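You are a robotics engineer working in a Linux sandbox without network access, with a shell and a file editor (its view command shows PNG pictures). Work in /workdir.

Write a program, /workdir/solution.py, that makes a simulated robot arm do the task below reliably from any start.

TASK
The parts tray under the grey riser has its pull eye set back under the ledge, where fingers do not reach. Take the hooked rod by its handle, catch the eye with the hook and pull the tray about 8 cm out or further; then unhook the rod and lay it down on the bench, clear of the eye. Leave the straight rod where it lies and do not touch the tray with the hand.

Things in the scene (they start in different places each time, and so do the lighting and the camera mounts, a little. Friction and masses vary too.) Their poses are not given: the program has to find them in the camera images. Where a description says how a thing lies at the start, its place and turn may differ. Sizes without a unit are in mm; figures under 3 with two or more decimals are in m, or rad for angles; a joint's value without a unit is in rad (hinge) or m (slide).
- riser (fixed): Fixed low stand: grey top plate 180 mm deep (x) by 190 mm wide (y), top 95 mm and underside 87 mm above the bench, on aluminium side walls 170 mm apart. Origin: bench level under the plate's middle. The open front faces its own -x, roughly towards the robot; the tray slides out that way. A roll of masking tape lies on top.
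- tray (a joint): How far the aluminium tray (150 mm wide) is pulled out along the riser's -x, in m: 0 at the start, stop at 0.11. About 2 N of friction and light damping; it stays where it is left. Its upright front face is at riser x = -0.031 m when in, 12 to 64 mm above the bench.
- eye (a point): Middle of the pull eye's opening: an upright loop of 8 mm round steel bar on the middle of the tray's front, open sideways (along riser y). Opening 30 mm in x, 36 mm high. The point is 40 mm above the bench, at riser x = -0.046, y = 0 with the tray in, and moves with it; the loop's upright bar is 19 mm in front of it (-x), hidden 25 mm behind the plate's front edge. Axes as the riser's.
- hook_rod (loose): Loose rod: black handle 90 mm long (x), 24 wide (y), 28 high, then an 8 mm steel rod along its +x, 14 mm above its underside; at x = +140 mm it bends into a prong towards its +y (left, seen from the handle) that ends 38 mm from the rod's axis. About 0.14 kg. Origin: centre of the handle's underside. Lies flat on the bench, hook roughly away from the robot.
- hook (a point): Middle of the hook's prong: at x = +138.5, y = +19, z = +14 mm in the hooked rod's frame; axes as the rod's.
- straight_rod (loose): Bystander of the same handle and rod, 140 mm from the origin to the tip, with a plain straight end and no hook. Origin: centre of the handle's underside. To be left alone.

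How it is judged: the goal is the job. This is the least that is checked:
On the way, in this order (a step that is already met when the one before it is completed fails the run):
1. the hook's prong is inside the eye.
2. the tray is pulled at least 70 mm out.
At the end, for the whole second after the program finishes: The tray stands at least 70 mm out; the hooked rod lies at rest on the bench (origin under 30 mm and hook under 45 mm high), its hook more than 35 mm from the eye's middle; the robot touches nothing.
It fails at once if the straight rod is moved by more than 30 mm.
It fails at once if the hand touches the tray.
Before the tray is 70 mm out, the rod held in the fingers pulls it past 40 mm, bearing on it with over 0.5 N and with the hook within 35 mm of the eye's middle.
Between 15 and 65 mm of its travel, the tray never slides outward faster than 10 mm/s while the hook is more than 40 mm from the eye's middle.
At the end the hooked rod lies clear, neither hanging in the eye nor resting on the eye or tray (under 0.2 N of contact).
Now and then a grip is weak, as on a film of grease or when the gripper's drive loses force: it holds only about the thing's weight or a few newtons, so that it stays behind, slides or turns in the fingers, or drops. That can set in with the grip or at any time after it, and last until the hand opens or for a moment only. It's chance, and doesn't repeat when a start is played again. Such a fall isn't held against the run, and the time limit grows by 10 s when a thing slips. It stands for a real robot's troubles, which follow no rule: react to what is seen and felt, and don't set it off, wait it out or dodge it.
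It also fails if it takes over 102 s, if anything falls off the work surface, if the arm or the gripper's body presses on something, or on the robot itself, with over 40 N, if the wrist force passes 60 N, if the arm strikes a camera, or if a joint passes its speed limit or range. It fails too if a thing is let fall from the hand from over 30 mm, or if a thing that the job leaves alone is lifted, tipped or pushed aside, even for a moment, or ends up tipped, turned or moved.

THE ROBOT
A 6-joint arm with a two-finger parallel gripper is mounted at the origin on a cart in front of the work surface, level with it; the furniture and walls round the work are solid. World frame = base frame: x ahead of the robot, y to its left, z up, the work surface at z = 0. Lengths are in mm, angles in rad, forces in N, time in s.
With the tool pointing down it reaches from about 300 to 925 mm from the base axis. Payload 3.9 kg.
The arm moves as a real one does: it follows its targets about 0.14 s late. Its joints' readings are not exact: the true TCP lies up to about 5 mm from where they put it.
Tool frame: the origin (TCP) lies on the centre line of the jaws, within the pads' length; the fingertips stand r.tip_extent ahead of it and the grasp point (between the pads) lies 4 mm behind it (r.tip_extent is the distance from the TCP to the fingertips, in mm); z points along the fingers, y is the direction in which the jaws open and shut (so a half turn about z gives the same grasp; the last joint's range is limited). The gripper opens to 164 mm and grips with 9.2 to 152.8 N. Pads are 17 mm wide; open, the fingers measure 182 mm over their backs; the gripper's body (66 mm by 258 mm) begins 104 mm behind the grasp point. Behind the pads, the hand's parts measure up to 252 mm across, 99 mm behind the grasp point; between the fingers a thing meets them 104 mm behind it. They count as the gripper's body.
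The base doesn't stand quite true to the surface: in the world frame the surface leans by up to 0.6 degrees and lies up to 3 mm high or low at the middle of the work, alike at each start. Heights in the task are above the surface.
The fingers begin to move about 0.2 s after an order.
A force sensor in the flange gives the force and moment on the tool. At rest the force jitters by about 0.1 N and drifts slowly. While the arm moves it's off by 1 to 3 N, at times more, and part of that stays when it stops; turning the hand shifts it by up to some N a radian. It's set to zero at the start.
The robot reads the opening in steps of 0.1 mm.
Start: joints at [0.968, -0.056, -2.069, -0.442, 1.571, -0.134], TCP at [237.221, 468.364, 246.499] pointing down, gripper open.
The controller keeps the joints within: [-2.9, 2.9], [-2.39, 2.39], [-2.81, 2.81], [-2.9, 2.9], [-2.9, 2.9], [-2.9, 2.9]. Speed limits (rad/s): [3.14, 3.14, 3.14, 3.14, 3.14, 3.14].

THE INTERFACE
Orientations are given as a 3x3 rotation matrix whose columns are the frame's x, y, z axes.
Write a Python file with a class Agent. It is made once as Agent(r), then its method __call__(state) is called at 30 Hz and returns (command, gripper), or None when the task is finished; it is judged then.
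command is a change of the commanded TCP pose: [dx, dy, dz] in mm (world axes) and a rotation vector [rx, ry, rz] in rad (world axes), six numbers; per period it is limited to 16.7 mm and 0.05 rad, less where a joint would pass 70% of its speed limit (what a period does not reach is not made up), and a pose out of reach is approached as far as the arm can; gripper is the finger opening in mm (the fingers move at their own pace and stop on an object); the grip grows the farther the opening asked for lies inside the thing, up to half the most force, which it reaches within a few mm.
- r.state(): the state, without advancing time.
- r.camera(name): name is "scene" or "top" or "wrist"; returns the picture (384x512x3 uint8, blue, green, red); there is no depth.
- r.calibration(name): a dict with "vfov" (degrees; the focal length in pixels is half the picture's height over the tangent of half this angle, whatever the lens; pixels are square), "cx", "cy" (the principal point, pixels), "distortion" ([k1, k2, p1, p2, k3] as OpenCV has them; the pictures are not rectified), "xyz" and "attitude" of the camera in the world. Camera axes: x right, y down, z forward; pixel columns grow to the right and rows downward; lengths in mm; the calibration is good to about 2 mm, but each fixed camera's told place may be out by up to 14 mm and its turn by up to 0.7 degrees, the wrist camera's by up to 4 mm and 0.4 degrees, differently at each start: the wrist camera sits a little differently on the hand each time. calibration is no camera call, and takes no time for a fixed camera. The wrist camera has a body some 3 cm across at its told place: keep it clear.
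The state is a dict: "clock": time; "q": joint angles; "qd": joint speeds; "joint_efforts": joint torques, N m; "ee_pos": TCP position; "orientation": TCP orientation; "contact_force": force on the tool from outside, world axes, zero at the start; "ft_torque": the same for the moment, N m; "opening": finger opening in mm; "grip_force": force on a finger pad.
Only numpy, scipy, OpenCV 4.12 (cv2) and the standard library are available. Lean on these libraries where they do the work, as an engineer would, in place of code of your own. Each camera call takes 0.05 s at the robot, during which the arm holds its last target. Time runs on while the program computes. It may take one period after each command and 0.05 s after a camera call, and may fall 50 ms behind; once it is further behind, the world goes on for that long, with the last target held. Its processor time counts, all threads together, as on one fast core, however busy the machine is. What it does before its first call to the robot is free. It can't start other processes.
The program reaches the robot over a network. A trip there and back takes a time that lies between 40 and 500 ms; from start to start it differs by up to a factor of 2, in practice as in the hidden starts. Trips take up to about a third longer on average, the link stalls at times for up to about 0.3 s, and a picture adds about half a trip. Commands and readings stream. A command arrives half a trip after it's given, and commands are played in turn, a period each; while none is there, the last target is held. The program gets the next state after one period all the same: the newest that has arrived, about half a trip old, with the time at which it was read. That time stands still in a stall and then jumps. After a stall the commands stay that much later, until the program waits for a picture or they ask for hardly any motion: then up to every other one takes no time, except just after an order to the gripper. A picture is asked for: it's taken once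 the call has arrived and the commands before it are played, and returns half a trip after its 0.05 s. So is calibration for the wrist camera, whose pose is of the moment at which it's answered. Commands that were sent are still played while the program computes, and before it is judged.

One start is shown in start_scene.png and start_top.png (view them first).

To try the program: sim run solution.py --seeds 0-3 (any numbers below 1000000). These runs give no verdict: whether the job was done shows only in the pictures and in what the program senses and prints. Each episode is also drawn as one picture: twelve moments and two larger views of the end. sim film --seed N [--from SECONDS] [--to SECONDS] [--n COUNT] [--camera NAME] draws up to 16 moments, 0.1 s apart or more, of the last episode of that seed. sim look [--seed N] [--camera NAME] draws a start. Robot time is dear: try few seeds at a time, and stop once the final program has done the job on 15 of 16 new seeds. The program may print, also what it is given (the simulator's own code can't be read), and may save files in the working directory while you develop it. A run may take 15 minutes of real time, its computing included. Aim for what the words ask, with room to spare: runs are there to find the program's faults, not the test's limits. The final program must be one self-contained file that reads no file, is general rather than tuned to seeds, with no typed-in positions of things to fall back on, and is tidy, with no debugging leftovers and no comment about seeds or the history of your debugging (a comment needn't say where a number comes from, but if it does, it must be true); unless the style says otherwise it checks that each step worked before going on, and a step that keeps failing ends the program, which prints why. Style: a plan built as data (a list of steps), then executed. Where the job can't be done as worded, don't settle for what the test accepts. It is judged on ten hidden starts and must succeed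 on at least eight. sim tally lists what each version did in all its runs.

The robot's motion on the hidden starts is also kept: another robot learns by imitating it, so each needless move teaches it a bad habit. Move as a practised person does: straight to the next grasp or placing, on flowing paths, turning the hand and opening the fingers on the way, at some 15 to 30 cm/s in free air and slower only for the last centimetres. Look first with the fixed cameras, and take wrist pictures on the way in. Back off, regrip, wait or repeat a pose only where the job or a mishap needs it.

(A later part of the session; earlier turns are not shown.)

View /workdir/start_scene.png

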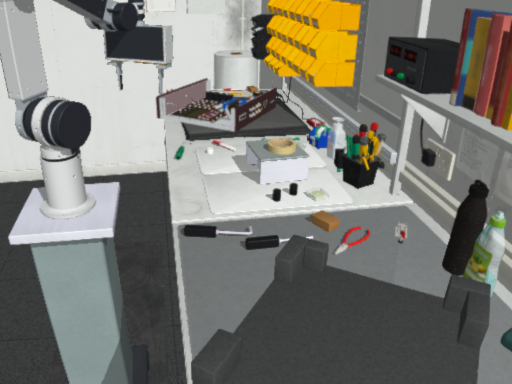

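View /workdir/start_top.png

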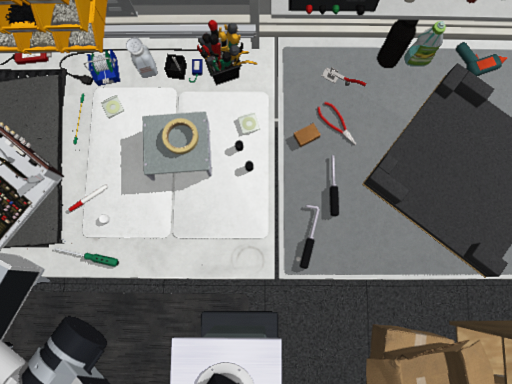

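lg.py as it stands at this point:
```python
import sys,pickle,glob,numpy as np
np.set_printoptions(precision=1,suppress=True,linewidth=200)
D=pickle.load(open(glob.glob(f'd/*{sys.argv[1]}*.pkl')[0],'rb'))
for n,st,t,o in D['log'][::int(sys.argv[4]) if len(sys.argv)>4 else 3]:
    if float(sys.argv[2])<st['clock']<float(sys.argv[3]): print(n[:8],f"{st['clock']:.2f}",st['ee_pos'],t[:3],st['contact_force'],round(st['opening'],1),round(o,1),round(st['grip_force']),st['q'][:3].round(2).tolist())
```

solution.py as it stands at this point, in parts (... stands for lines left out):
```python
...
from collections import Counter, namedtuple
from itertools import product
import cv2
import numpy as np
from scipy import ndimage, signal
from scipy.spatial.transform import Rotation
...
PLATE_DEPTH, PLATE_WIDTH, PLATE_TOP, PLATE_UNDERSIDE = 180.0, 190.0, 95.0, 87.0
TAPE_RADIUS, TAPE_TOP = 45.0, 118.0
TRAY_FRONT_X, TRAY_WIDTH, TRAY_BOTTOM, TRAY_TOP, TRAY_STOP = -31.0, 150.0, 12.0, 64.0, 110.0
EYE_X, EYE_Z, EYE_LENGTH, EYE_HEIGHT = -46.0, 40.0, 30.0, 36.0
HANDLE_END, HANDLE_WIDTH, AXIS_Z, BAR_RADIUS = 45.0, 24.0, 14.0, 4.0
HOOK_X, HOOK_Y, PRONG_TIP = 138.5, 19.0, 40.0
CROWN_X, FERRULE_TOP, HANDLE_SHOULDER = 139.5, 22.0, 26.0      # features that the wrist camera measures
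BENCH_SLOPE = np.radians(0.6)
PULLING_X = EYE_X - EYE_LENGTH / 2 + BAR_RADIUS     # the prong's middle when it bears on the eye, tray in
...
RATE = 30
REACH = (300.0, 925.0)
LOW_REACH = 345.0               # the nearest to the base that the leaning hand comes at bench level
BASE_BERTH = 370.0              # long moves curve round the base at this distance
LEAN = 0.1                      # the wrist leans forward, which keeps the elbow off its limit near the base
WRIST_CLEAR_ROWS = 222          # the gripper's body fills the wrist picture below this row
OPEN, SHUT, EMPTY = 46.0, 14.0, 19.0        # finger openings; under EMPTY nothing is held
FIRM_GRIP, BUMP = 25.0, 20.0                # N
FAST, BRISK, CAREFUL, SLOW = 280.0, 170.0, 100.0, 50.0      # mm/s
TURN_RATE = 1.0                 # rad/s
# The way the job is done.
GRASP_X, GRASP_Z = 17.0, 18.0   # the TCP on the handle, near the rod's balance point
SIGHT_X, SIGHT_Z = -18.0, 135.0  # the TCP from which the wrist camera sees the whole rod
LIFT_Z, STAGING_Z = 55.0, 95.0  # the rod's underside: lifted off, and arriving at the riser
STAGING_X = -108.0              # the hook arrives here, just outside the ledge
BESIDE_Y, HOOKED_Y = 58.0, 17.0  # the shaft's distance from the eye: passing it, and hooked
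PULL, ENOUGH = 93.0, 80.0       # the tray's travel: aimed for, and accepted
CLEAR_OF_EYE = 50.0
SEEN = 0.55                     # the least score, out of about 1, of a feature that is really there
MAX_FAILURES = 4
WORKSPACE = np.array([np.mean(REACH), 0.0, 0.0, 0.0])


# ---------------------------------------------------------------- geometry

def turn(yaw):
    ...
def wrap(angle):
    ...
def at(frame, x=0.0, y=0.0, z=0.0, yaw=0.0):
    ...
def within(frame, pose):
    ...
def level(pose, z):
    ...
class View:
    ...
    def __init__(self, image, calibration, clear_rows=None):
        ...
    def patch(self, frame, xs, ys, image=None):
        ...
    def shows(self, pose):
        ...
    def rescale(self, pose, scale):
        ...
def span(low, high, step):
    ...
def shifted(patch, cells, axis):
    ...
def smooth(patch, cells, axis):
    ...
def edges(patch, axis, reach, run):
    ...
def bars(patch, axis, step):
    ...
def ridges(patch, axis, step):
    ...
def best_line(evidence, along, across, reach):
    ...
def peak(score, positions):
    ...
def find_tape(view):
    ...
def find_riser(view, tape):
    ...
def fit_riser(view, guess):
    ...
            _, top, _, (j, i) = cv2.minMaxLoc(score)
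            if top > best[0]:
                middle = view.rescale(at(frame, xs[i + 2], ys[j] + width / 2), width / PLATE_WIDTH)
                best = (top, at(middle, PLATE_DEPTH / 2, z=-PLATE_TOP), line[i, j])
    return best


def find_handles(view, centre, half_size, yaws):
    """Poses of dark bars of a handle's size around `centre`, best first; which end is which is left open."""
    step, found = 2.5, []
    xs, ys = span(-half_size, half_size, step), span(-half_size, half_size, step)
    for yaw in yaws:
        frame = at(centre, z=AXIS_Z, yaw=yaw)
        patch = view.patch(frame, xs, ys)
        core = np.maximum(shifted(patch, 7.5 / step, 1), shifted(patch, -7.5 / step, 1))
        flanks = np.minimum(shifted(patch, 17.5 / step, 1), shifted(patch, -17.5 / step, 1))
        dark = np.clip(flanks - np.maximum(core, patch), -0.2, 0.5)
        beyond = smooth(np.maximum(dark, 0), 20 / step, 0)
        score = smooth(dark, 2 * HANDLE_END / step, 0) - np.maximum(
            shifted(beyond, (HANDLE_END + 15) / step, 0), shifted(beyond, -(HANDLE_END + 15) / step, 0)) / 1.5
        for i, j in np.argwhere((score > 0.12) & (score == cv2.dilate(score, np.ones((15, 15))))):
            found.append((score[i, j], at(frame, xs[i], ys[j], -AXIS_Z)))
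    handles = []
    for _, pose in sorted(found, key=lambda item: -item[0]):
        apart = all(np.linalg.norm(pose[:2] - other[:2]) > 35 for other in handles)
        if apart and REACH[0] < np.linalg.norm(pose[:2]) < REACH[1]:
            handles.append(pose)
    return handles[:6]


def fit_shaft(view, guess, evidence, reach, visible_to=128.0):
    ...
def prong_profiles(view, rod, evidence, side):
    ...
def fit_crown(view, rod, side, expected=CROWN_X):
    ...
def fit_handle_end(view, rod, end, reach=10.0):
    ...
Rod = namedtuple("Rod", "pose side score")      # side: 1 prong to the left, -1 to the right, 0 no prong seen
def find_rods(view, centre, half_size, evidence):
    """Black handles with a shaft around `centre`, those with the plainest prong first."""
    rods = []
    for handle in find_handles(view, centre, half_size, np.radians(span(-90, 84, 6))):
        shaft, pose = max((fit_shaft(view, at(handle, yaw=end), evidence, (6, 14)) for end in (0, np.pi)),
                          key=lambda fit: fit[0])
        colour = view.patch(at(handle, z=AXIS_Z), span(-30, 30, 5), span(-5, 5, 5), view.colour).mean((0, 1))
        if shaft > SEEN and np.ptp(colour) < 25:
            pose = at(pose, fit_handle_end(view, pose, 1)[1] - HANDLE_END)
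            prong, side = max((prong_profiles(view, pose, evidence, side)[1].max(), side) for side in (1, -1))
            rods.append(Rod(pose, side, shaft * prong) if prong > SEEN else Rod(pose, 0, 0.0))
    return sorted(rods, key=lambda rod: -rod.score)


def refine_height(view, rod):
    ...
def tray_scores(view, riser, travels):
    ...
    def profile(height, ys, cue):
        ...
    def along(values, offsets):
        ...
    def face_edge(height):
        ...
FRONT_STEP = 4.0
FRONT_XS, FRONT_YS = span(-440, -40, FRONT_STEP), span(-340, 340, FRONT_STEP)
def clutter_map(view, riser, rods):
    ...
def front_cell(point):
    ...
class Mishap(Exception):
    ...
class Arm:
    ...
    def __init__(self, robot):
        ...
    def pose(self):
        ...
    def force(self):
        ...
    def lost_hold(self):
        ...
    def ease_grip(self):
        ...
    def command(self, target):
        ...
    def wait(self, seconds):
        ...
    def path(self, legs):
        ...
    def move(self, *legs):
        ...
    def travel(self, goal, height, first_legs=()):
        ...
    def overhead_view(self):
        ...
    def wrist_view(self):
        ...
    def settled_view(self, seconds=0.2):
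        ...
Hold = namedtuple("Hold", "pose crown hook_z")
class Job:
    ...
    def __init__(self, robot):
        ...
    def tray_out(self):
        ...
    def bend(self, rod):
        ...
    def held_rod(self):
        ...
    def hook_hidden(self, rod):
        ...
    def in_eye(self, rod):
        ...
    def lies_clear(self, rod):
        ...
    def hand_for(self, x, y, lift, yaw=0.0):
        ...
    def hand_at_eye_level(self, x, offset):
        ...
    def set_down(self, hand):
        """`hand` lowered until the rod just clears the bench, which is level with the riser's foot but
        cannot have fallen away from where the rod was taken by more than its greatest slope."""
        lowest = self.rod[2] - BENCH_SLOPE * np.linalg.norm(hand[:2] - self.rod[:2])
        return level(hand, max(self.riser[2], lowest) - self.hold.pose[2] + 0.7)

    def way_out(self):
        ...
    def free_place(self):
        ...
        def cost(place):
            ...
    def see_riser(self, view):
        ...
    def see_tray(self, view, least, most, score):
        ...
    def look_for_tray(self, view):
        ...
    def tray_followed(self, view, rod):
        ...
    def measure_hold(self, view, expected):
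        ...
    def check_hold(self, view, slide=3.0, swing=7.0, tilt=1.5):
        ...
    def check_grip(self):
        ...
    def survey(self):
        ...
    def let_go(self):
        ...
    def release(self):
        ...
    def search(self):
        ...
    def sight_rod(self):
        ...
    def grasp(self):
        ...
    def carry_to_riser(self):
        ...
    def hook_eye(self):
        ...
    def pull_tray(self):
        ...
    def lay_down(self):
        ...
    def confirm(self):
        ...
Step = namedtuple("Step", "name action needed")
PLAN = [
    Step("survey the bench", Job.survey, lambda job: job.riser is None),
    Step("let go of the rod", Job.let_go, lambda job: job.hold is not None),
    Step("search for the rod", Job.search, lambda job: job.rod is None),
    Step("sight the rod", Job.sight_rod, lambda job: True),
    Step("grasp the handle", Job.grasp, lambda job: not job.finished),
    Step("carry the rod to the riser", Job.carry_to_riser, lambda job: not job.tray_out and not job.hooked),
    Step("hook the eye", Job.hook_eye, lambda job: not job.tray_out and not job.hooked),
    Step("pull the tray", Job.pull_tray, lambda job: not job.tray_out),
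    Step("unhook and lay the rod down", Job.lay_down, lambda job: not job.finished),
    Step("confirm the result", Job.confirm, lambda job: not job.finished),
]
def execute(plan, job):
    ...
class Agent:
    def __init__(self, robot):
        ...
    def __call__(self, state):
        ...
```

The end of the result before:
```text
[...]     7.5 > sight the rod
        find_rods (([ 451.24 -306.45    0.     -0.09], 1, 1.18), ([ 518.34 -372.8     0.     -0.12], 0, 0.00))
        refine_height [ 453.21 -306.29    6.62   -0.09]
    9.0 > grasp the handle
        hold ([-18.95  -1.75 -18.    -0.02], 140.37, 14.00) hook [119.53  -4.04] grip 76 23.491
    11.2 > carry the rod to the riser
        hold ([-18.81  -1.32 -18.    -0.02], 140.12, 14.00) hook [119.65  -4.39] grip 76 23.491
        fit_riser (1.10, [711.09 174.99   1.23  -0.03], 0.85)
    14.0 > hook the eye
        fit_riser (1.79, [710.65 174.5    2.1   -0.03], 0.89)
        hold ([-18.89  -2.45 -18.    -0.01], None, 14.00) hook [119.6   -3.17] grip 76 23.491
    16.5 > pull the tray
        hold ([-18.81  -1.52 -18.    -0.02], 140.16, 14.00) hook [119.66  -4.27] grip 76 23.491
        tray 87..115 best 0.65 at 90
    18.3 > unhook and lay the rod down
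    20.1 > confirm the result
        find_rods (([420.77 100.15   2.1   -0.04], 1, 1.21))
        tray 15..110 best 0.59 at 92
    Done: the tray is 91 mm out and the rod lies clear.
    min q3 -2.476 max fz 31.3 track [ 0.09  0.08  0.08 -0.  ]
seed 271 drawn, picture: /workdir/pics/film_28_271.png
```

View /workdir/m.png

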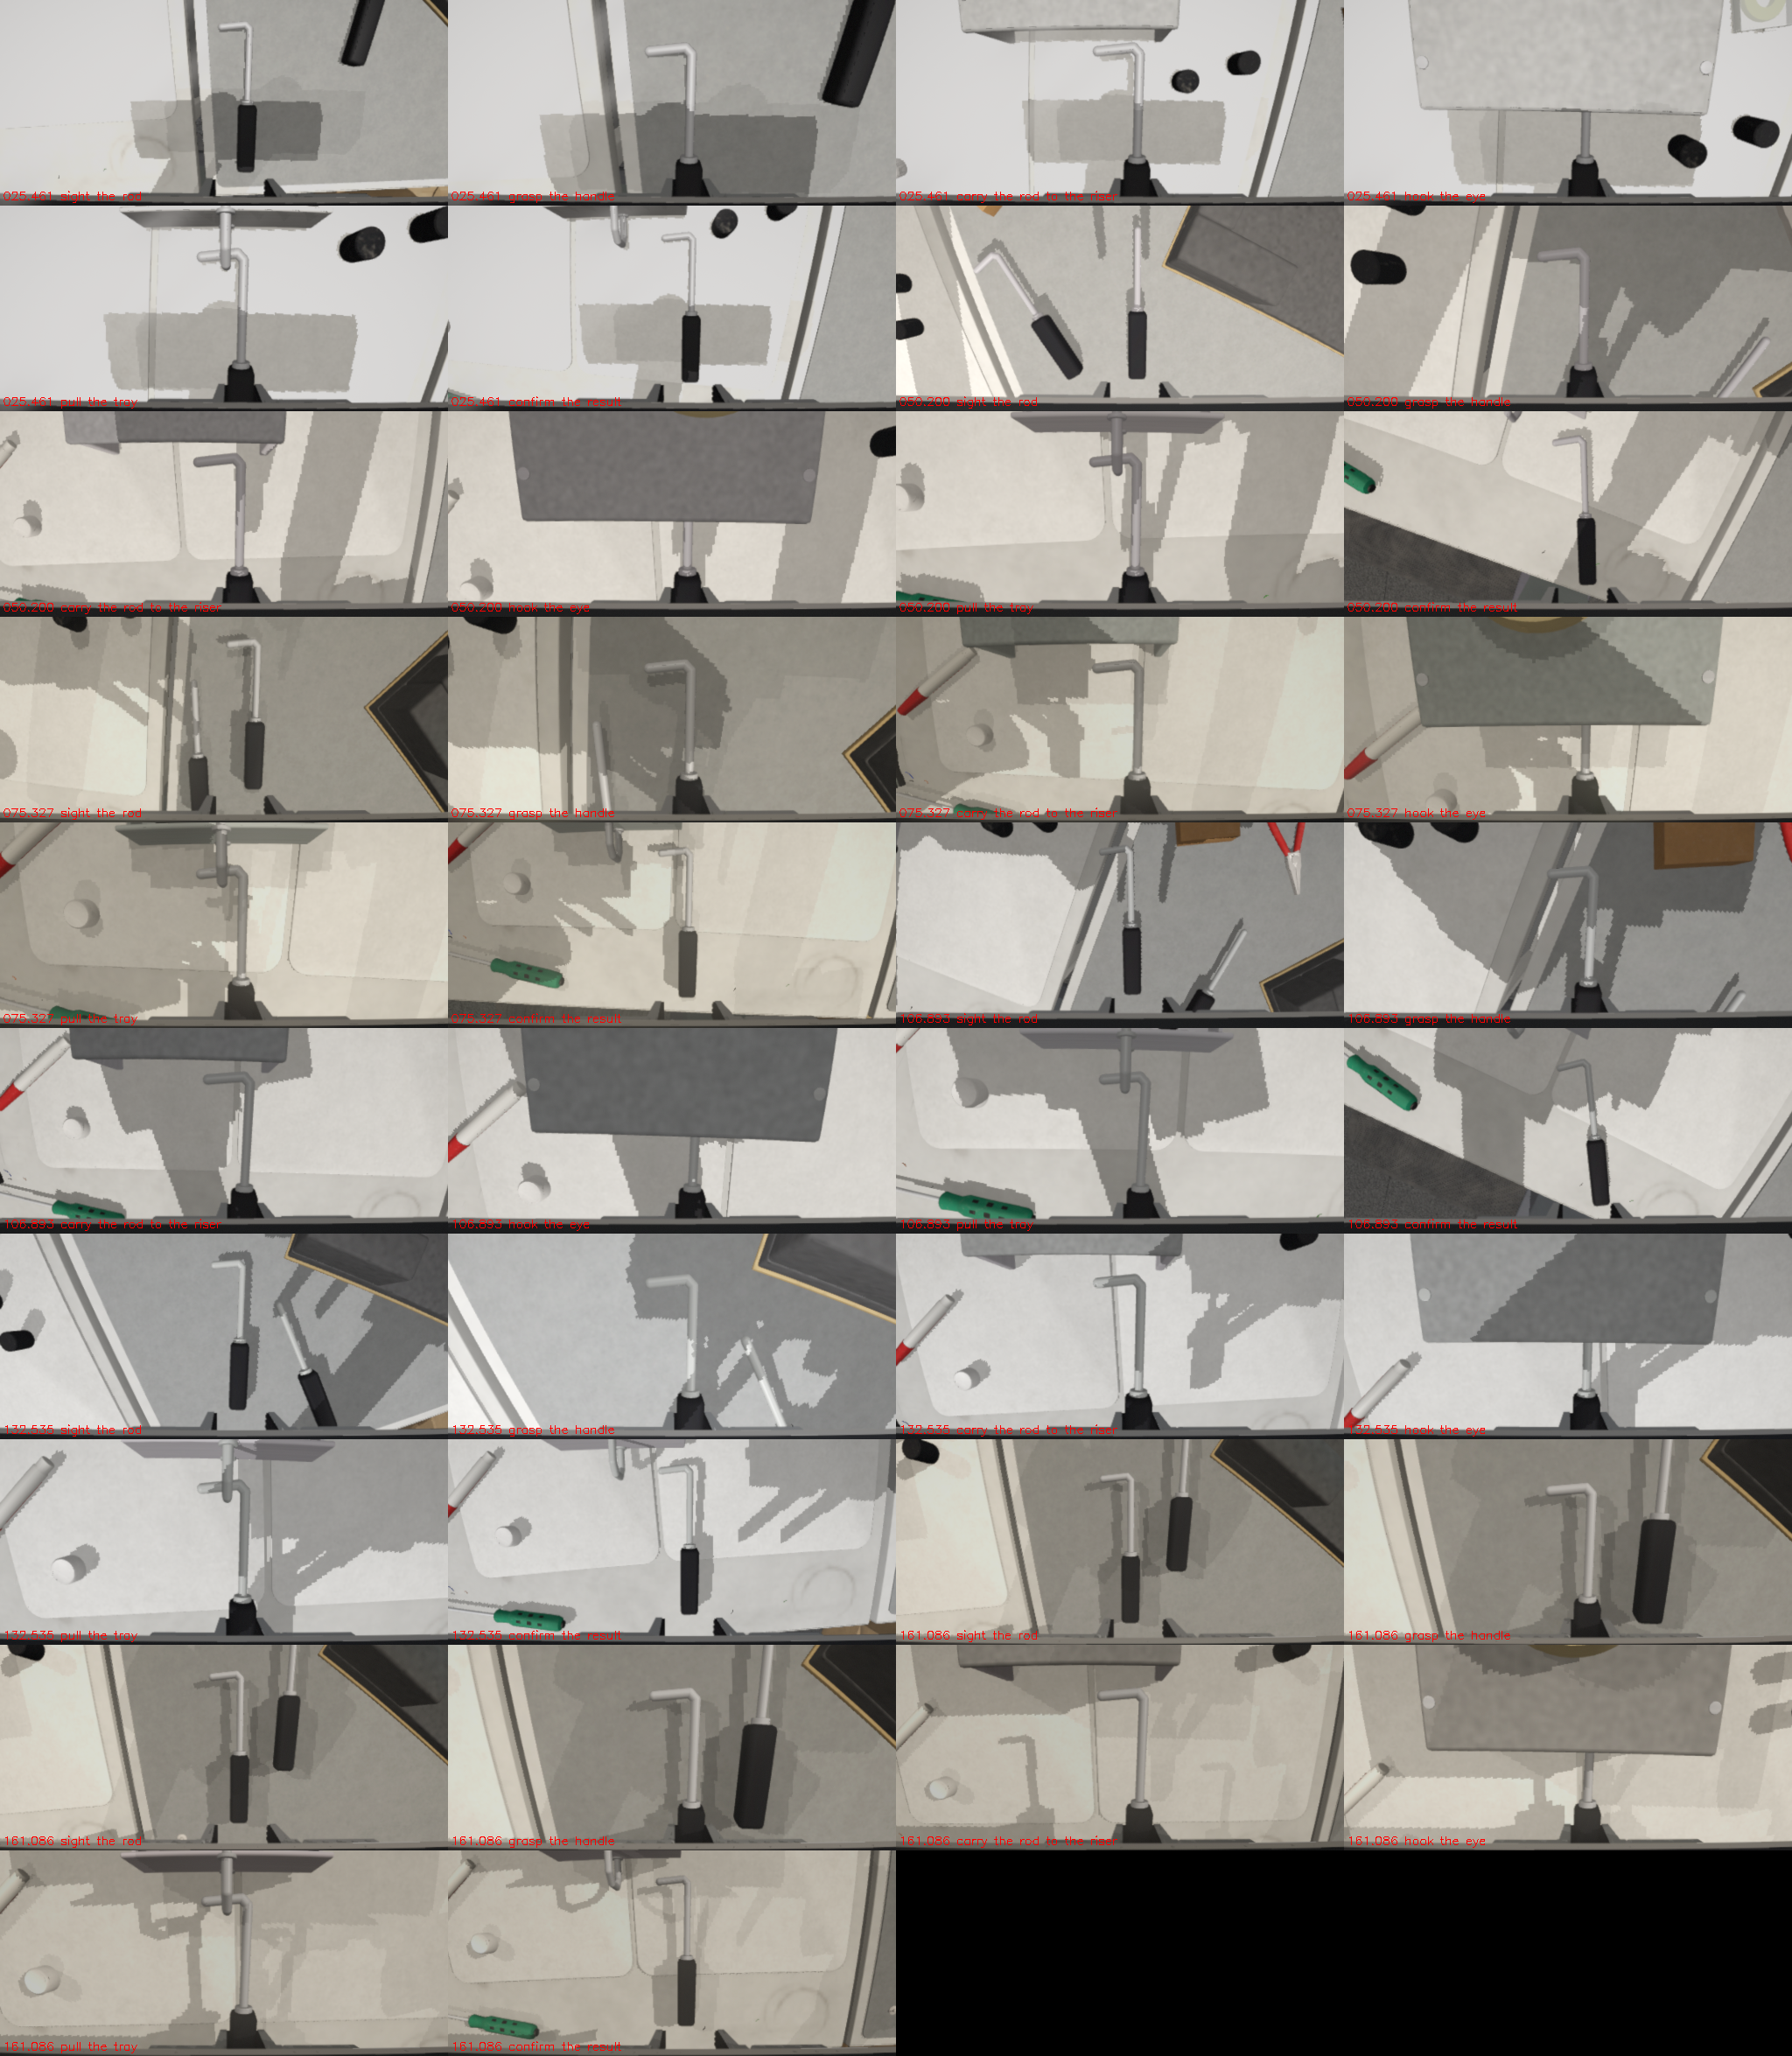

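```bash
cd /workdir; python3 lg.py 161.086 19 21.2 2; python3 lg.py 025.461 15 16.6 2; python3 lg.py 161.086 9.8 12 4
```

```text
unhook a 19.01 [444.4 167.   46.6] [446.1 130.2  45.5] [ 2.5 -0.2 -2.1] 23.9 23.2 28 [0.2, 0.27, -2.4]
unhook a 19.08 [446.1 162.5  46.6] [445.3 123.6  44. ] [ 1.5 -1.  -2.2] 23.9 23.2 28 [0.19, 0.27, -2.4]
unhook a 19.14 [447.2 157.9  46.6] [444.2 117.   41.2] [ 3.1 -0.8 -1.8] 23.9 23.2 28 [0.18, 0.27, -2.4]
unhook a 19.21 [447.2 151.6  46.4] [442.8 110.8  37.4] [ 2.6 -1.3 -2.8] 23.9 23.2 28 [0.17, 0.27, -2.4]
unhook a 19.28 [447.  144.2  46.3] [441.5 105.8  33.4] [ 0.8 -1.4 -1.8] 23.9 23.2 28 [0.15, 0.27, -2.41]
unhook a 19.35 [446.8 137.5  46.2] [440.7 102.5  29.6] [ 1.9 -0.8 -1. ] 23.9 23.2 28 [0.14, 0.26, -2.41]
unhook a 19.42 [446.4 130.8  45.5] [440.3 101.1  26.2] [ 1.8 -1.5 -1. ] 23.9 23.2 28 [0.12, 0.26, -2.42]
unhook a 19.48 [445.8 124.2  44.3] [440.3 100.8  23.6] [ 1.9 -1.6 -1.5] 23.9 23.2 28 [0.11, 0.26, -2.43]
unhook a 19.55 [444.9 117.7  41.8] [440.2 100.8  21.9] [ 2.4 -1.1 -0.7] 23.9 23.2 28 [0.1, 0.27, -2.44]
unhook a 19.60 [443.9 113.1  39.2] [440.2 100.8  21.2] [ 2.1 -1.6 -1.3] 23.9 23.2 28 [0.09, 0.27, -2.45]
unhook a 19.68 [442.3 107.5  34.8] [440.2 100.8  21.1] [ 1.4 -2.8 -2.1] 23.9 23.2 28 [0.08, 0.28, -2.46]
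unhook a 19.74 [441.3 104.1  30.9] [440.2 100.8  21.1] [ 2.6 -2.2 -2.1] 23.9 46.0 28 [0.07, 0.29, -2.46]
unhook a 19.82 [440.7 102.1  27.2] [440.2 100.8  21.1] [ 2.  -2.2 -2. ] 23.9 46.0 28 [0.07, 0.3, -2.47]
unhook a 19.88 [440.5 101.5  24.9] [440.2 100.8  21.1] [ 2.2 -1.4 -1.8] 23.9 46.0 28 [0.07, 0.31, -2.47]
unhook a 19.95 [440.4 101.3  23. ] [440.2 100.8  21.1] [ 2.4 -1.3 -2.2] 23.9 46.0 28 [0.06, 0.32, -2.47]
unhook a 20.00 [440.4 101.2  22.3] [440.2 100.8  21.1] [-4.9 -2.6 11.5] 23.9 46.0 28 [0.06, 0.32, -2.47]
confirm  20.08 [440.5 101.2  22.1] [440.2 100.8  21.1] [-16.4  -3.   30.7] 23.9 46.0 28 [0.06, 0.32, -2.48]
confirm  20.15 [440.5 101.2  22.1] [440.2 100.8  22. ] [-16.7  -3.   31.3] 23.9 46.0 28 [0.06, 0.32, -2.48]
confirm  20.20 [440.6 101.2  22.1] [440.2 100.8  25.1] [ 4.  -1.5  0.7] 24.5 46.0 0 [0.06, 0.32, -2.48]
confirm  20.28 [440.4 101.1  21.7] [440.2 100.8  31.7] [ 2.7 -1.7  0.1] 33.1 46.0 0 [0.06, 0.32, -2.48]
confirm  20.34 [440.3 101.1  21.5] [439.6 100.8  41.6] [ 2.4 -1.4 -0.2] 41.0 46.0 0 [0.06, 0.32, -2.48]
confirm  20.42 [440.2 101.1  21.5] [437.5 101.   54.3] [ 2.2 -1.8 -0.3] 44.9 46.0 0 [0.06, 0.32, -2.48]
confirm  20.48 [440.2 101.1  21.5] [433.2 101.3  69. ] [ 3.  -1.6 -0.3] 45.7 46.0 0 [0.06, 0.32, -2.48]
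confirm  20.52 [439.8 101.1  21.7] [427.  101.8  85.2] [ 2.3 -1.1 -1.2] 45.9 46.0 0 [0.06, 0.32, -2.48]
confirm  20.62 [439.4 101.   25.4] [419.8 102.3 101.9] [ 2.8 -1.3 -2.2] 46.0 46.0 0 [0.06, 0.31, -2.47]
confirm  20.68 [439.4 101.   31.6] [413.2 102.8 117.1] [ 3.1 -0.9 -1.8] 46.0 46.0 0 [0.06, 0.29, -2.47]
confirm  20.75 [438.8 101.   40.9] [408.3 103.2 128.4] [ 3.5 -0.3 -1.2] 46.0 46.0 0 [0.06, 0.25, -2.46]
confirm  20.82 [436.9 100.9  52.9] [405.6 103.4 134.7] [ 2.7 -1.5  0.3] 46.0 46.0 0 [0.06, 0.21, -2.46]
confirm  20.88 [433.2 100.9  67. ] [404.6 103.5 136.8] [ 3.6 -1.3 -1.1] 46.0 46.0 0 [0.06, 0.16, -2.45]
confirm  20.94 [428.6 101.1  80.7] [404.5 103.5 137.1] [ 2.4 -3.7 -0.7] 46.0 46.0 0 [0.07, 0.11, -2.44]
confirm  21.01 [422.4 101.5  96.8] [404.5 103.5 137.1] [ 2.5 -0.7  0.8] 46.0 46.0 0 [0.07, 0.04, -2.44]
confirm  21.08 [415.7 102.1 113.4] [404.5 103.5 137.1] [ 1.  -2.9  1.9] 46.0 46.0 0 [0.07, -0.02, -2.43]
confirm  21.15 [411.  102.5 124.8] [404.5 103.5 137.1] [ 2.  -1.2  0.9] 46.0 46.0 0 [0.07, -0.06, -2.42]
unhook a 15.03 [518.1  45.6  42.8] [516.6   6.1  22.3] [ 1.  -0.2 -0.6] 23.9 23.3 24 [-0.04, 0.36, -2.27]
unhook a 15.09 [518.8  39.   42.5] [516.6   5.8  19.7] [ 0.8 -0.3 -1.4] 23.9 23.3 24 [-0.05, 0.36, -2.27]
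unhook a 15.15 [519.8  33.1  42. ] [516.6   5.8  18.1] [ 0.8 -0.4 -0.7] 23.9 23.3 24 [-0.06, 0.36, -2.27]
unhook a 15.21 [519.9  27.3  40.3] [516.6   5.8  17.4] [ 1.1 -0.3 -0.1] 23.9 23.3 24 [-0.07, 0.37, -2.27]
unhook a 15.26 [519.5  22.5  38. ] [516.6   5.8  17.3] [ 1.9 -0.7 -1.4] 23.9 23.3 24 [-0.08, 0.37, -2.27]
unhook a 15.35 [518.3  14.5  32.7] [516.6   5.8  17.3] [ 1.8 -1.  -0.8] 23.9 46.0 24 [-0.1, 0.38, -2.28]
unhook a 15.41 [517.6  10.8  29.2] [516.6   5.8  17.3] [ 2.  -0.7 -1.2] 23.9 46.0 24 [-0.1, 0.39, -2.28]
unhook a 15.47 [517.1   8.1  25.5] [516.6   5.8  17.3] [ 0.7 -1.3 -1.6] 23.9 46.0 24 [-0.11, 0.4, -2.29]
unhook a 15.56 [516.8   6.7  21.7] [516.6   5.8  17.3] [ 1.3 -0.1 -1.7] 23.9 46.0 24 [-0.11, 0.41, -2.29]
unhook a 15.61 [516.7   6.4  20.1] [516.6   5.8  17.3] [ 1.6 -0.5 -1.6] 23.9 46.0 24 [-0.11, 0.42, -2.29]
confirm  15.66 [516.7   6.3  19. ] [516.6   5.8  17.3] [ 1.3  0.3 -1.6] 23.9 46.0 24 [-0.11, 0.42, -2.29]
confirm  15.76 [516.8   6.2  18.1] [516.6   5.8  18.2] [-6.9  1.4 11.5] 23.9 46.0 24 [-0.11, 0.42, -2.29]
confirm  15.78 [516.8   6.2  18.1] [516.6   5.8  21.4] [-7.5  1.5 12.5] 23.9 46.0 24 [-0.11, 0.42, -2.29]
confirm  15.78 [516.8   6.2  18.1] [516.5   5.8  27.9] [-7.5  1.5 12.5] 23.9 46.0 24 [-0.11, 0.42, -2.29]
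confirm  15.94 [516.9   6.2  18. ] [516.2   5.8  37.6] [0.9 0.2 0.2] 29.9 46.0 0 [-0.11, 0.42, -2.29]
confirm  16.02 [516.8   6.2  17.8] [514.7   6.1  49.8] [0.8 0.2 0.3] 40.0 46.0 0 [-0.11, 0.42, -2.29]
confirm  16.07 [516.8   6.2  17.8] [511.1   6.7  63.9] [0.8 0.2 0.2] 44.2 46.0 0 [-0.11, 0.42, -2.29]
confirm  16.12 [516.8   6.2  17.8] [505.3   7.6  79.5] [1.  0.2 0.4] 45.3 46.0 0 [-0.11, 0.42, -2.29]
confirm  16.22 [516.8   6.2  17.8] [498.2   8.8  96.1] [1.  0.1 0.3] 45.9 46.0 0 [-0.11, 0.42, -2.29]
confirm  16.29 [516.7   6.2  17.8] [491.2   9.9 111.6] [ 1.2 -0.3 -0.2] 46.0 46.0 0 [-0.11, 0.42, -2.29]
confirm  16.34 [516.1   6.2  18.4] [485.8  10.8 123.6] [ 0.8 -0.3 -0.9] 46.0 46.0 0 [-0.11, 0.42, -2.29]
confirm  16.43 [515.5   6.3  22.6] [482.7  11.3 130.6] [ 1.  -0.6 -1.6] 46.0 46.0 0 [-0.11, 0.41, -2.29]
confirm  16.49 [515.5   6.2  29.6] [481.5  11.5 133.2] [ 0.5 -0.7 -2. ] 46.0 46.0 0 [-0.11, 0.39, -2.29]
confirm  16.56 [515.    6.3  39.4] [481.4  11.5 133.6] [ 1.2  0.1 -0.9] 46.0 46.0 0 [-0.11, 0.36, -2.28]
grasp th 9.94 [ 460.7 -306.3   79.3] [ 470.1 -307.8   31.1] [ 1.5 -0.2 -0.3] 46.0 46.0 0 [-0.68, 0.33, -2.15]
grasp th 10.07 [ 467.  -307.4   60.9] [ 470.1 -307.8   25.2] [ 1.7 -0.9 -0.1] 46.0 46.0 0 [-0.68, 0.38, -2.15]
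grasp th 10.22 [ 470.1 -308.6   45.7] [ 470.1 -307.8   24.6] [ 2.6 -1.7 -0.7] 46.0 46.0 0 [-0.68, 0.42, -2.16]
grasp th 10.33 [ 470.3 -308.4   34.7] [ 470.1 -307.8   24.6] [ 2.1 -1.  -0.7] 46.0 14.0 0 [-0.68, 0.44, -2.16]
grasp th 10.47 [ 470.2 -307.8   27.1] [ 470.1 -307.8   24.6] [ 2.7 -1.7 -0.9] 46.0 14.0 0 [-0.68, 0.46, -2.17]
grasp th 10.62 [ 470.4 -307.7   25.5] [ 470.1 -307.8   24.6] [ 2.6 -1.6 -0.2] 46.0 14.0 0 [-0.67, 0.47, -2.17]
carry th 10.74 [ 470.5 -307.6   25.4] [ 470.1 -307.8   24.7] [ 2.3 -1.6 -0. ] 43.5 14.0 0 [-0.67, 0.47, -2.17]
carry th 11.30 [ 470.6 -307.5   25.3] [ 470.1 -307.8   28.7] [ 1.8 -0.8  3.4] 23.5 14.0 76 [-0.67, 0.47, -2.17]
carry th 11.44 [ 470.6 -307.5   25.3] [ 470.1 -307.7   44.7] [ 1.3 -0.7  4.1] 23.5 14.0 76 [-0.67, 0.47, -2.17]
carry th 11.53 [ 470.6 -307.5   25.3] [ 470.2 -302.8   64.5] [ 1.4 -0.6  4.1] 23.5 14.0 76 [-0.67, 0.47, -2.17]
carry th 11.71 [ 468.8 -306.    29.1] [ 470.4 -279.2   75. ] [ 1.3 -1.9 -4.2] 23.5 14.0 76 [-0.67, 0.45, -2.17]
carry th 11.83 [ 470.1 -307.    38. ] [ 470.8 -243.1   79. ] [ 3.2 -1.7 -1.2] 23.5 14.0 76 [-0.67, 0.44, -2.16]
carry th 11.97 [ 469.5 -306.3   47.1] [ 471.1 -205.9   82.5] [ 2.4 -2.2 -3.8] 23.5 14.0 76 [-0.67, 0.41, -2.16]
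```

```bash
cd /workdir; python3 - <<'E'
s=open('solution.py').read()
def rep(a,b):
    global s
    assert s.count(a)==1,(s.count(a),a); s=s.replace(a,b)
rep("- self.hold.pose[2] + 0.7)","- self.hold.pose[2] + SET_DOWN_GAP)")
rep("CLEAR_OF_EYE = 50.0\n","CLEAR_OF_EYE = 50.0\nSET_DOWN_GAP = 2.5              # the arm is stiff, so the rod is let go just above the bench\n")
rep("def find_handles(view, centre, half_size, yaws):","def find_handles(view, centre, half_size):")
rep("    for yaw in yaws:\n","    for yaw in np.radians(span(-90, 84, 6)):\n")
rep("find_handles(view, centre, half_size, np.radians(span(-90, 84, 6)))","find_handles(view, centre, half_size)")
open('solution.py','w').write(s)
E
awk 'length>120{print FILENAME": "FNR}' solution.py; sed -n '/^def refine_height/,/def in_eye/p' solution.py; sed -n '/def survey/,/def grasp/p' solution.py
```

```text
def refine_height(view, rod):
    """The rod's pose with the height that its apparent length gives, if both its ends are seen."""
    contrast, rear = fit_handle_end(view, rod.pose, -1, reach=6)
    prong = fit_crown(view, rod.pose, rod.side)
    if prong is None or contrast < 0.3:
        return rod.pose
    scale = np.clip((prong - rear) / (CROWN_X + HANDLE_END), 0.98, 1.02)
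    return at(view.rescale(at(rod.pose, prong, z=AXIS_Z), scale), -CROWN_X, z=-AXIS_Z)


def tray_scores(view, riser, travels):
    """For each travel, how well the picture shows the eye's top bar and the edges of the tray's front."""
    step = 0.4
    camera_x, _, camera_z, _ = within(riser, np.r_[view.xyz, 0])
    xs = span(-200, -30, step)

    def profile(height, ys, cue):
        """A cue along x at this height; NaN where that is under the ledge or out of the picture."""
        patch = view.patch(at(riser, z=height), xs, ys)
        ledge = camera_x + (-PLATE_DEPTH / 2 - camera_x) * (camera_z - height) / (camera_z - PLATE_UNDERSIDE)
        return np.where((xs < ledge - 3) & np.isfinite(patch).all(1), cue(patch), np.nan)

    def along(values, offsets):
        samples = np.ma.masked_invalid(np.interp(np.subtract.outer(offsets, travels), xs, values))
        return samples.mean(0)

    def face_edge(height):
        line = profile(height, span(-50, 50, 2.0), lambda patch: ndimage.maximum_filter1d(
            np.median(edges(patch, 0, 2, 3), 1), 9))
        return along(line, [TRAY_FRONT_X])

    ys = span(-14, 14, step)
    bar = profile(EYE_Z + EYE_HEIGHT / 2 + BAR_RADIUS, ys,
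                  lambda patch: bars(patch, 1, step)[:, np.abs(ys) < 4].max(1).clip(0, 1))
    near_end = EYE_X - EYE_LENGTH / 2 - 2 * BAR_RADIUS
    present = along(bar, near_end + span(2, 34, 1))
    ends_there = present - along(bar, near_end - span(2, 12, 1))
    return (present * np.ma.stack([ends_there, face_edge(TRAY_BOTTOM), face_edge(TRAY_TOP)]).mean(0)).filled(0)


FRONT_STEP = 4.0
FRONT_XS, FRONT_YS = span(-440, -40, FRONT_STEP), span(-340, 340, FRONT_STEP)


def clutter_map(view, riser, rods):
    """Which cells of FRONT_XS by FRONT_YS, in front of the riser, are taken or off the bench."""
    _, saturation, value = cv2.split(cv2.cvtColor(view.patch(riser, FRONT_XS, FRONT_YS, view.colour),
                                                  cv2.COLOR_BGR2HSV))
    taken = ((value < 0.4 * np.percentile(value, 75)) | (saturation > 110)).astype(np.uint8)
    for rod in rods:
        ends = [front_cell(within(riser, at(rod.pose, x)))[::-1] for x in (-HANDLE_END, HOOK_X)]
        cv2.line(taken, *ends, 1, thickness=8)
    return taken.astype(bool)


def front_cell(point):
    return tuple(int(np.clip(round((value - grid[0]) / FRONT_STEP), 0, len(grid) - 1))
                 for value, grid in zip(point, (FRONT_XS, FRONT_YS)))


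# ---------------------------------------------------------------- the arm

class Mishap(Exception):
    """A step did not come out as it should."""


class Arm:
    """Smooth motion, fingers and cameras. Methods that take time are generators of commands."""

    def __init__(self, robot):
        self.robot = robot
        self.state = robot.state()
        self.target = self.pose
        self.opening = self.state["opening"]
        self.lean = 0.0
        self.holding = False
        self.lens = robot.calibration("wrist")
        hand = self.state["orientation"]
        self.camera_offset = hand.T @ (self.lens["xyz"] - self.state["ee_pos"])
        self.camera_attitude = hand.T @ self.lens["attitude"]

    @property
    def pose(self):
        forward = self.state["orientation"][:, 0]
        return np.r_[self.state["ee_pos"], np.arctan2(forward[1], forward[0])]

    @property
    def force(self):
        return np.asarray(self.state["contact_force"])

    @property
    def lost_hold(self):
        eased = self.opening > EMPTY
        return self.holding and (self.state["grip_force"] < 0.5 if eased else self.state["opening"] < EMPTY)

    def ease_grip(self):
        """Hold lightly, so that the rod gives way in the fingers when it meets the bench."""
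        self.opening = max(self.state["opening"], HANDLE_WIDTH - 0.5) - 0.3

    def command(self, target):
        lean = min(LEAN, self.lean + 0.002)
        before, after = Rotation.from_euler("ZY", [[self.target[3], self.lean], [target[3], lean]])
        change = [*(target - self.target)[:3], *(after * before.inv()).as_rotvec()]
        self.target, self.lean = target, lean
        return change, self.opening

    def wait(self, seconds):
        for _ in range(round(seconds * RATE)):
            yield self.command(self.target)

    def path(self, legs):
        """One target per period along the (pose, speed) legs, with the corners and both ends rounded off."""
        times, poses = [0.0], [self.target]
        for pose, speed in legs:
            change = pose - poses[-1]
            times.append(times[-1] + max(np.linalg.norm(change[:3]) / speed, abs(change[3]) / TURN_RATE, 1e-3))
            poses.append(pose)
        window = np.hanning(14)[1:-1]
        clock = np.arange(2 - len(window), times[-1] * RATE + len(window)) / RATE
        return np.column_stack([np.convolve(np.interp(clock, times, values), window / window.sum(), "valid")
                                for values in np.transpose(poses)])

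    def move(self, *legs):
        """Follow the legs in one flowing motion; stop if the rod is lost or the hand meets something."""
        change, resting_force = np.zeros(4), self.force
        for target in self.path(legs):
            push = self.force - resting_force
            if min(np.linalg.norm(push), np.linalg.norm(self.force)) > BUMP:
                relief = np.r_[self.pose[:3] + 4 * push / np.linalg.norm(push), self.target[3]]
                yield from map(self.command, self.path([(relief, BRISK)]))
                raise Mishap(f"met something with {np.linalg.norm(push):.0f} N")
            if self.lost_hold:
                for share in np.linspace(1, 0, 8):
                    yield self.command(self.target + share * change)
                raise Mishap("the rod slipped out of the fingers")
            change = target - self.target
            yield self.command(target)

    def travel(self, goal, height, first_legs=()):
        """After `first_legs`, rise to `height` if lower and go to `goal`, keeping away from the base."""
        start = first_legs[-1][0] if first_legs else self.target
        risen = level(start, max(start[2], height))
        poses = np.linspace(risen, goal, 9)[1:]
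        berth = min(BASE_BERTH, np.linalg.norm(start[:2]), np.linalg.norm(goal[:2]))
        poses[:, :2] *= np.maximum(1, berth / np.linalg.norm(poses[:, :2], axis=1, keepdims=True))
        yield from self.move(*first_legs, (risen, BRISK), *((pose, FAST) for pose in poses))

    def overhead_view(self):
        return View(self.robot.camera("top"), self.robot.calibration("top"))

    def wrist_view(self):
        image = self.robot.camera("wrist")
        self.state = self.robot.state()
        hand = self.state["orientation"]
        return View(image, dict(self.lens, xyz=self.state["ee_pos"] + hand @ self.camera_offset,
                                attitude=hand @ self.camera_attitude), WRIST_CLEAR_ROWS)

    def settled_view(self, seconds=0.2):
        """A wrist picture once the arm has caught up with its target, so that the camera's pose is exact."""
        yield from self.wait(seconds)
        return self.wrist_view()


# ---------------------------------------------------------------- the job

# The rod's pose in the hand; the x of its prong's crown as seen there, or None; the hook's height as grasped.
Hold = namedtuple("Hold", "pose crown hook_z")


class Job:
    """What is known of the scene, and the steps that act on it."""

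    def __init__(self, robot):
        self.arm = Arm(robot)
        self.out_of_view = self.arm.target
        self.riser = None           # its pose, first from overhead and then from the wrist camera
        self.riser_sighted = False
        self.clutter = None
        self.rod = None             # where it last lay; None if it is lost
        self.surveyed = []          # the rods seen from overhead, until the hooked one is known
        self.side = 1               # the side to which the prong points
        self.hold = None
        self.hooked = False
        self.travel = 0.0
        self.finished = False

    # Where things are.

    @property
    def tray_out(self):
        return self.travel >= ENOUGH

    def bend(self, rod):
        """The far end of the rod's shaft, in the riser's frame."""
        return within(self.riser, at(rod, HOOK_X))

    def held_rod(self):
        return at(self.arm.target, *self.hold.pose)

    def hook_hidden(self, rod):
        x, y, _, _ = self.bend(rod)
        return abs(x) < PLATE_DEPTH / 2 + 2 * BAR_RADIUS and abs(y) < PLATE_WIDTH / 2

    def in_eye(self, rod):
    def survey(self):
        view = self.arm.overhead_view()
        tape_score, tape = find_tape(view)
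        score, riser = find_riser(view, tape)
        if min(tape_score, score) < 0.25:
            raise Mishap("the riser is not in the overhead picture")
        rods = sorted(find_rods(view, WORKSPACE, 550, ridges), key=lambda rod: rod.side != 1)
        if not rods:
            raise Mishap("no rod is in the overhead picture")
        self.riser, self.rod, self.surveyed = riser, rods[0].pose, [rod.pose for rod in rods]
        self.clutter = clutter_map(view, riser, rods)
        yield from ()

    def let_go(self):
        """After a mishap: put down what is still in the fingers, so that it can be taken afresh."""
        arm = self.arm
        low = self.set_down(arm.target)
        if not arm.lost_hold and arm.target[2] > low[2] + 8:
            arm.ease_grip()
            yield from arm.move((at(low, z=min(20, arm.target[2] - low[2])), CAREFUL), (low, SLOW))
        yield from self.release()

    def release(self):
        self.rod, self.hold = level(at(self.arm.pose, *self.hold.pose), self.riser[2]), None
        if self.hooked and self.arm.lost_hold:
            self.rod = at(self.rod, HANDLE_END)     # the tray has held it back
        self.arm.holding, self.arm.opening = False, OPEN
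        yield from self.arm.wait(0.35)

    def search(self):
        """Find a lost rod from overhead, with the arm out of the way."""
        yield from self.arm.travel(self.out_of_view, SIGHT_Z)
        rods = find_rods(self.arm.overhead_view(), WORKSPACE, 550, ridges)
        self.rod = next((rod.pose for rod in rods if rod.side or self.hook_hidden(rod.pose)), None)
        if self.rod is None:
            raise Mishap("the hooked rod is not in the overhead picture")

    def sight_rod(self):
        """Locate the loose rod with the wrist camera, and see how far the job has come."""
        self.arm.opening = OPEN
        yield from self.arm.travel(at(self.rod, SIGHT_X, z=SIGHT_Z), LIFT_Z)
        view = yield from self.arm.settled_view()
        rods = find_rods(view, self.rod, 220, bars)
        rod = next((rod for rod in rods if rod.score > 0.7 or self.hook_hidden(rod.pose)), None)
        if rod is None:
            elsewhere = [pose for pose in [rod.pose for rod in rods] + self.surveyed
                         if not (view.shows(pose) and view.shows(at(pose, HOOK_X)))]
            self.rod = elsewhere[0] if elsewhere else None
            raise Mishap("the hooked rod is not in the wrist picture")
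        if not self.hook_hidden(rod.pose):
            self.side = rod.side
        errors = sorted((rod.pose[:2] - pose[:2] for pose in self.surveyed), key=np.linalg.norm)
        if errors and np.linalg.norm(errors[0]) < 45:
            self.riser[:2] += errors[0]         # the overhead camera is out by as much at the riser
        self.surveyed = []
        if self.riser_sighted:
            followed = self.hooked and self.tray_followed(view, rod.pose)
            self.hooked = (followed or self.look_for_tray(view)) and self.in_eye(rod.pose)
        self.rod = rod.pose if self.riser_sighted or not rod.side else refine_height(view, rod)
        self.finished = self.tray_out and self.lies_clear(self.rod)

    def grasp(self):
```

```bash
cd /workdir; python3 - <<'E'
s=open('solution.py').read()
a=s.index("        self.rod, self.hold = level(at(self.arm.pose"); b=s.index("        self.arm.holding, self.arm.opening = False")
s=s[:a]+'''        rod = self.held_rod()
        if self.arm.lost_hold:      # it fell from where the hand was then, or the tray held it back
            rod = at(at(self.arm.pose, *self.hold.pose), HANDLE_END if self.hooked else 0.0)
        self.rod, self.hold = level(rod, self.riser[2]), None
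'''+s[b:]
open('solution.py','w').write(s)
E
sim run solution.py --seeds 1000-1007
```

```text
seed 1000: ran (19.91 s, 0.28 s of it while the program computed)
  peaks (forces smoothed over 0.04 s; joint_speed as a share of its limit): {'wrist_N': 3.9, 'joint_speed': 0.41}
  printed:
    Done: the tray is 94 mm out and the rod lies clear.
seed 1001: ran (18.03 s, 0.29 s of it while the program computed)
  peaks (forces smoothed over 0.04 s; joint_speed as a share of its limit): {'wrist_N': 4.63, 'joint_speed': 0.38}
  printed:
    Done: the tray is 92 mm out and the rod lies clear.
seed 1002: ran (19.46 s, 0.21 s of it while the program computed)
  peaks (forces smoothed over 0.04 s; joint_speed as a share of its limit): {'wrist_N': 5.26, 'joint_speed': 0.41}
  printed:
    Done: the tray is 91 mm out and the rod lies clear.
seed 1003: ran (19.82 s, 0.23 s of it while the program computed)
  peaks (forces smoothed over 0.04 s; joint_speed as a share of its limit): {'wrist_N': 4.32, 'joint_speed': 0.4}
  printed:
    Done: the tray is 97 mm out and the rod lies clear.
seed 1004: ran (19.2 s, 0.19 s of it while the program computed)
  peaks (forces smoothed over 0.04 s; joint_speed as a share of its limit): {'wrist_N': 4.48, 'joint_speed': 0.37}
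  printed:
    Done: the tray is 92 mm out and the rod lies clear.
seed 1005: ran (30.5 s, 0.45 s of it while the program computed)
  peaks (forces smoothed over 0.04 s; joint_speed as a share of its limit): {'wrist_N': 9.14, 'joint_speed': 0.32}
  printed:
    9.5 s, carry the rod to the riser: the rod has moved in the fingers
    15.6 s, grasp the handle: the grip is weak
    Done: the tray is 96 mm out and the rod lies clear.
seed 1006: ran (20.3 s, 0.34 s of it while the program computed)
  peaks (forces smoothed over 0.04 s; joint_speed as a share of its limit): {'wrist_N': 5.27, 'joint_speed': 0.29}
  printed:
    Done: the tray is 89 mm out and the rod lies clear.
seed 1007: ran (20.79 s, 0.59 s of it while the program computed)
  peaks (forces smoothed over 0.04 s; joint_speed as a share of its limit): {'wrist_N': 4.96, 'joint_speed': 0.39}
  printed:
    Done: the tray is 90 mm out and the rod lies clear.
seed 1000 drawn, picture: /workdir/pics/film_36_1000.png
seed 1001 drawn, picture: /workdir/pics/film_36_1001.png
seed 1002 drawn, picture: /workdir/pics/film_36_1002.png
seed 1003 drawn, picture: /workdir/pics/film_36_1003.png
seed 1004 drawn, picture: /workdir/pics/film_36_1004.png
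seed 1005 drawn, picture: /workdir/pics/film_36_1005.png
seed 1006 drawn, picture: /workdir/pics/film_36_1006.png
seed 1007 drawn, picture: /workdir/pics/film_36_1007.png
8 run
```

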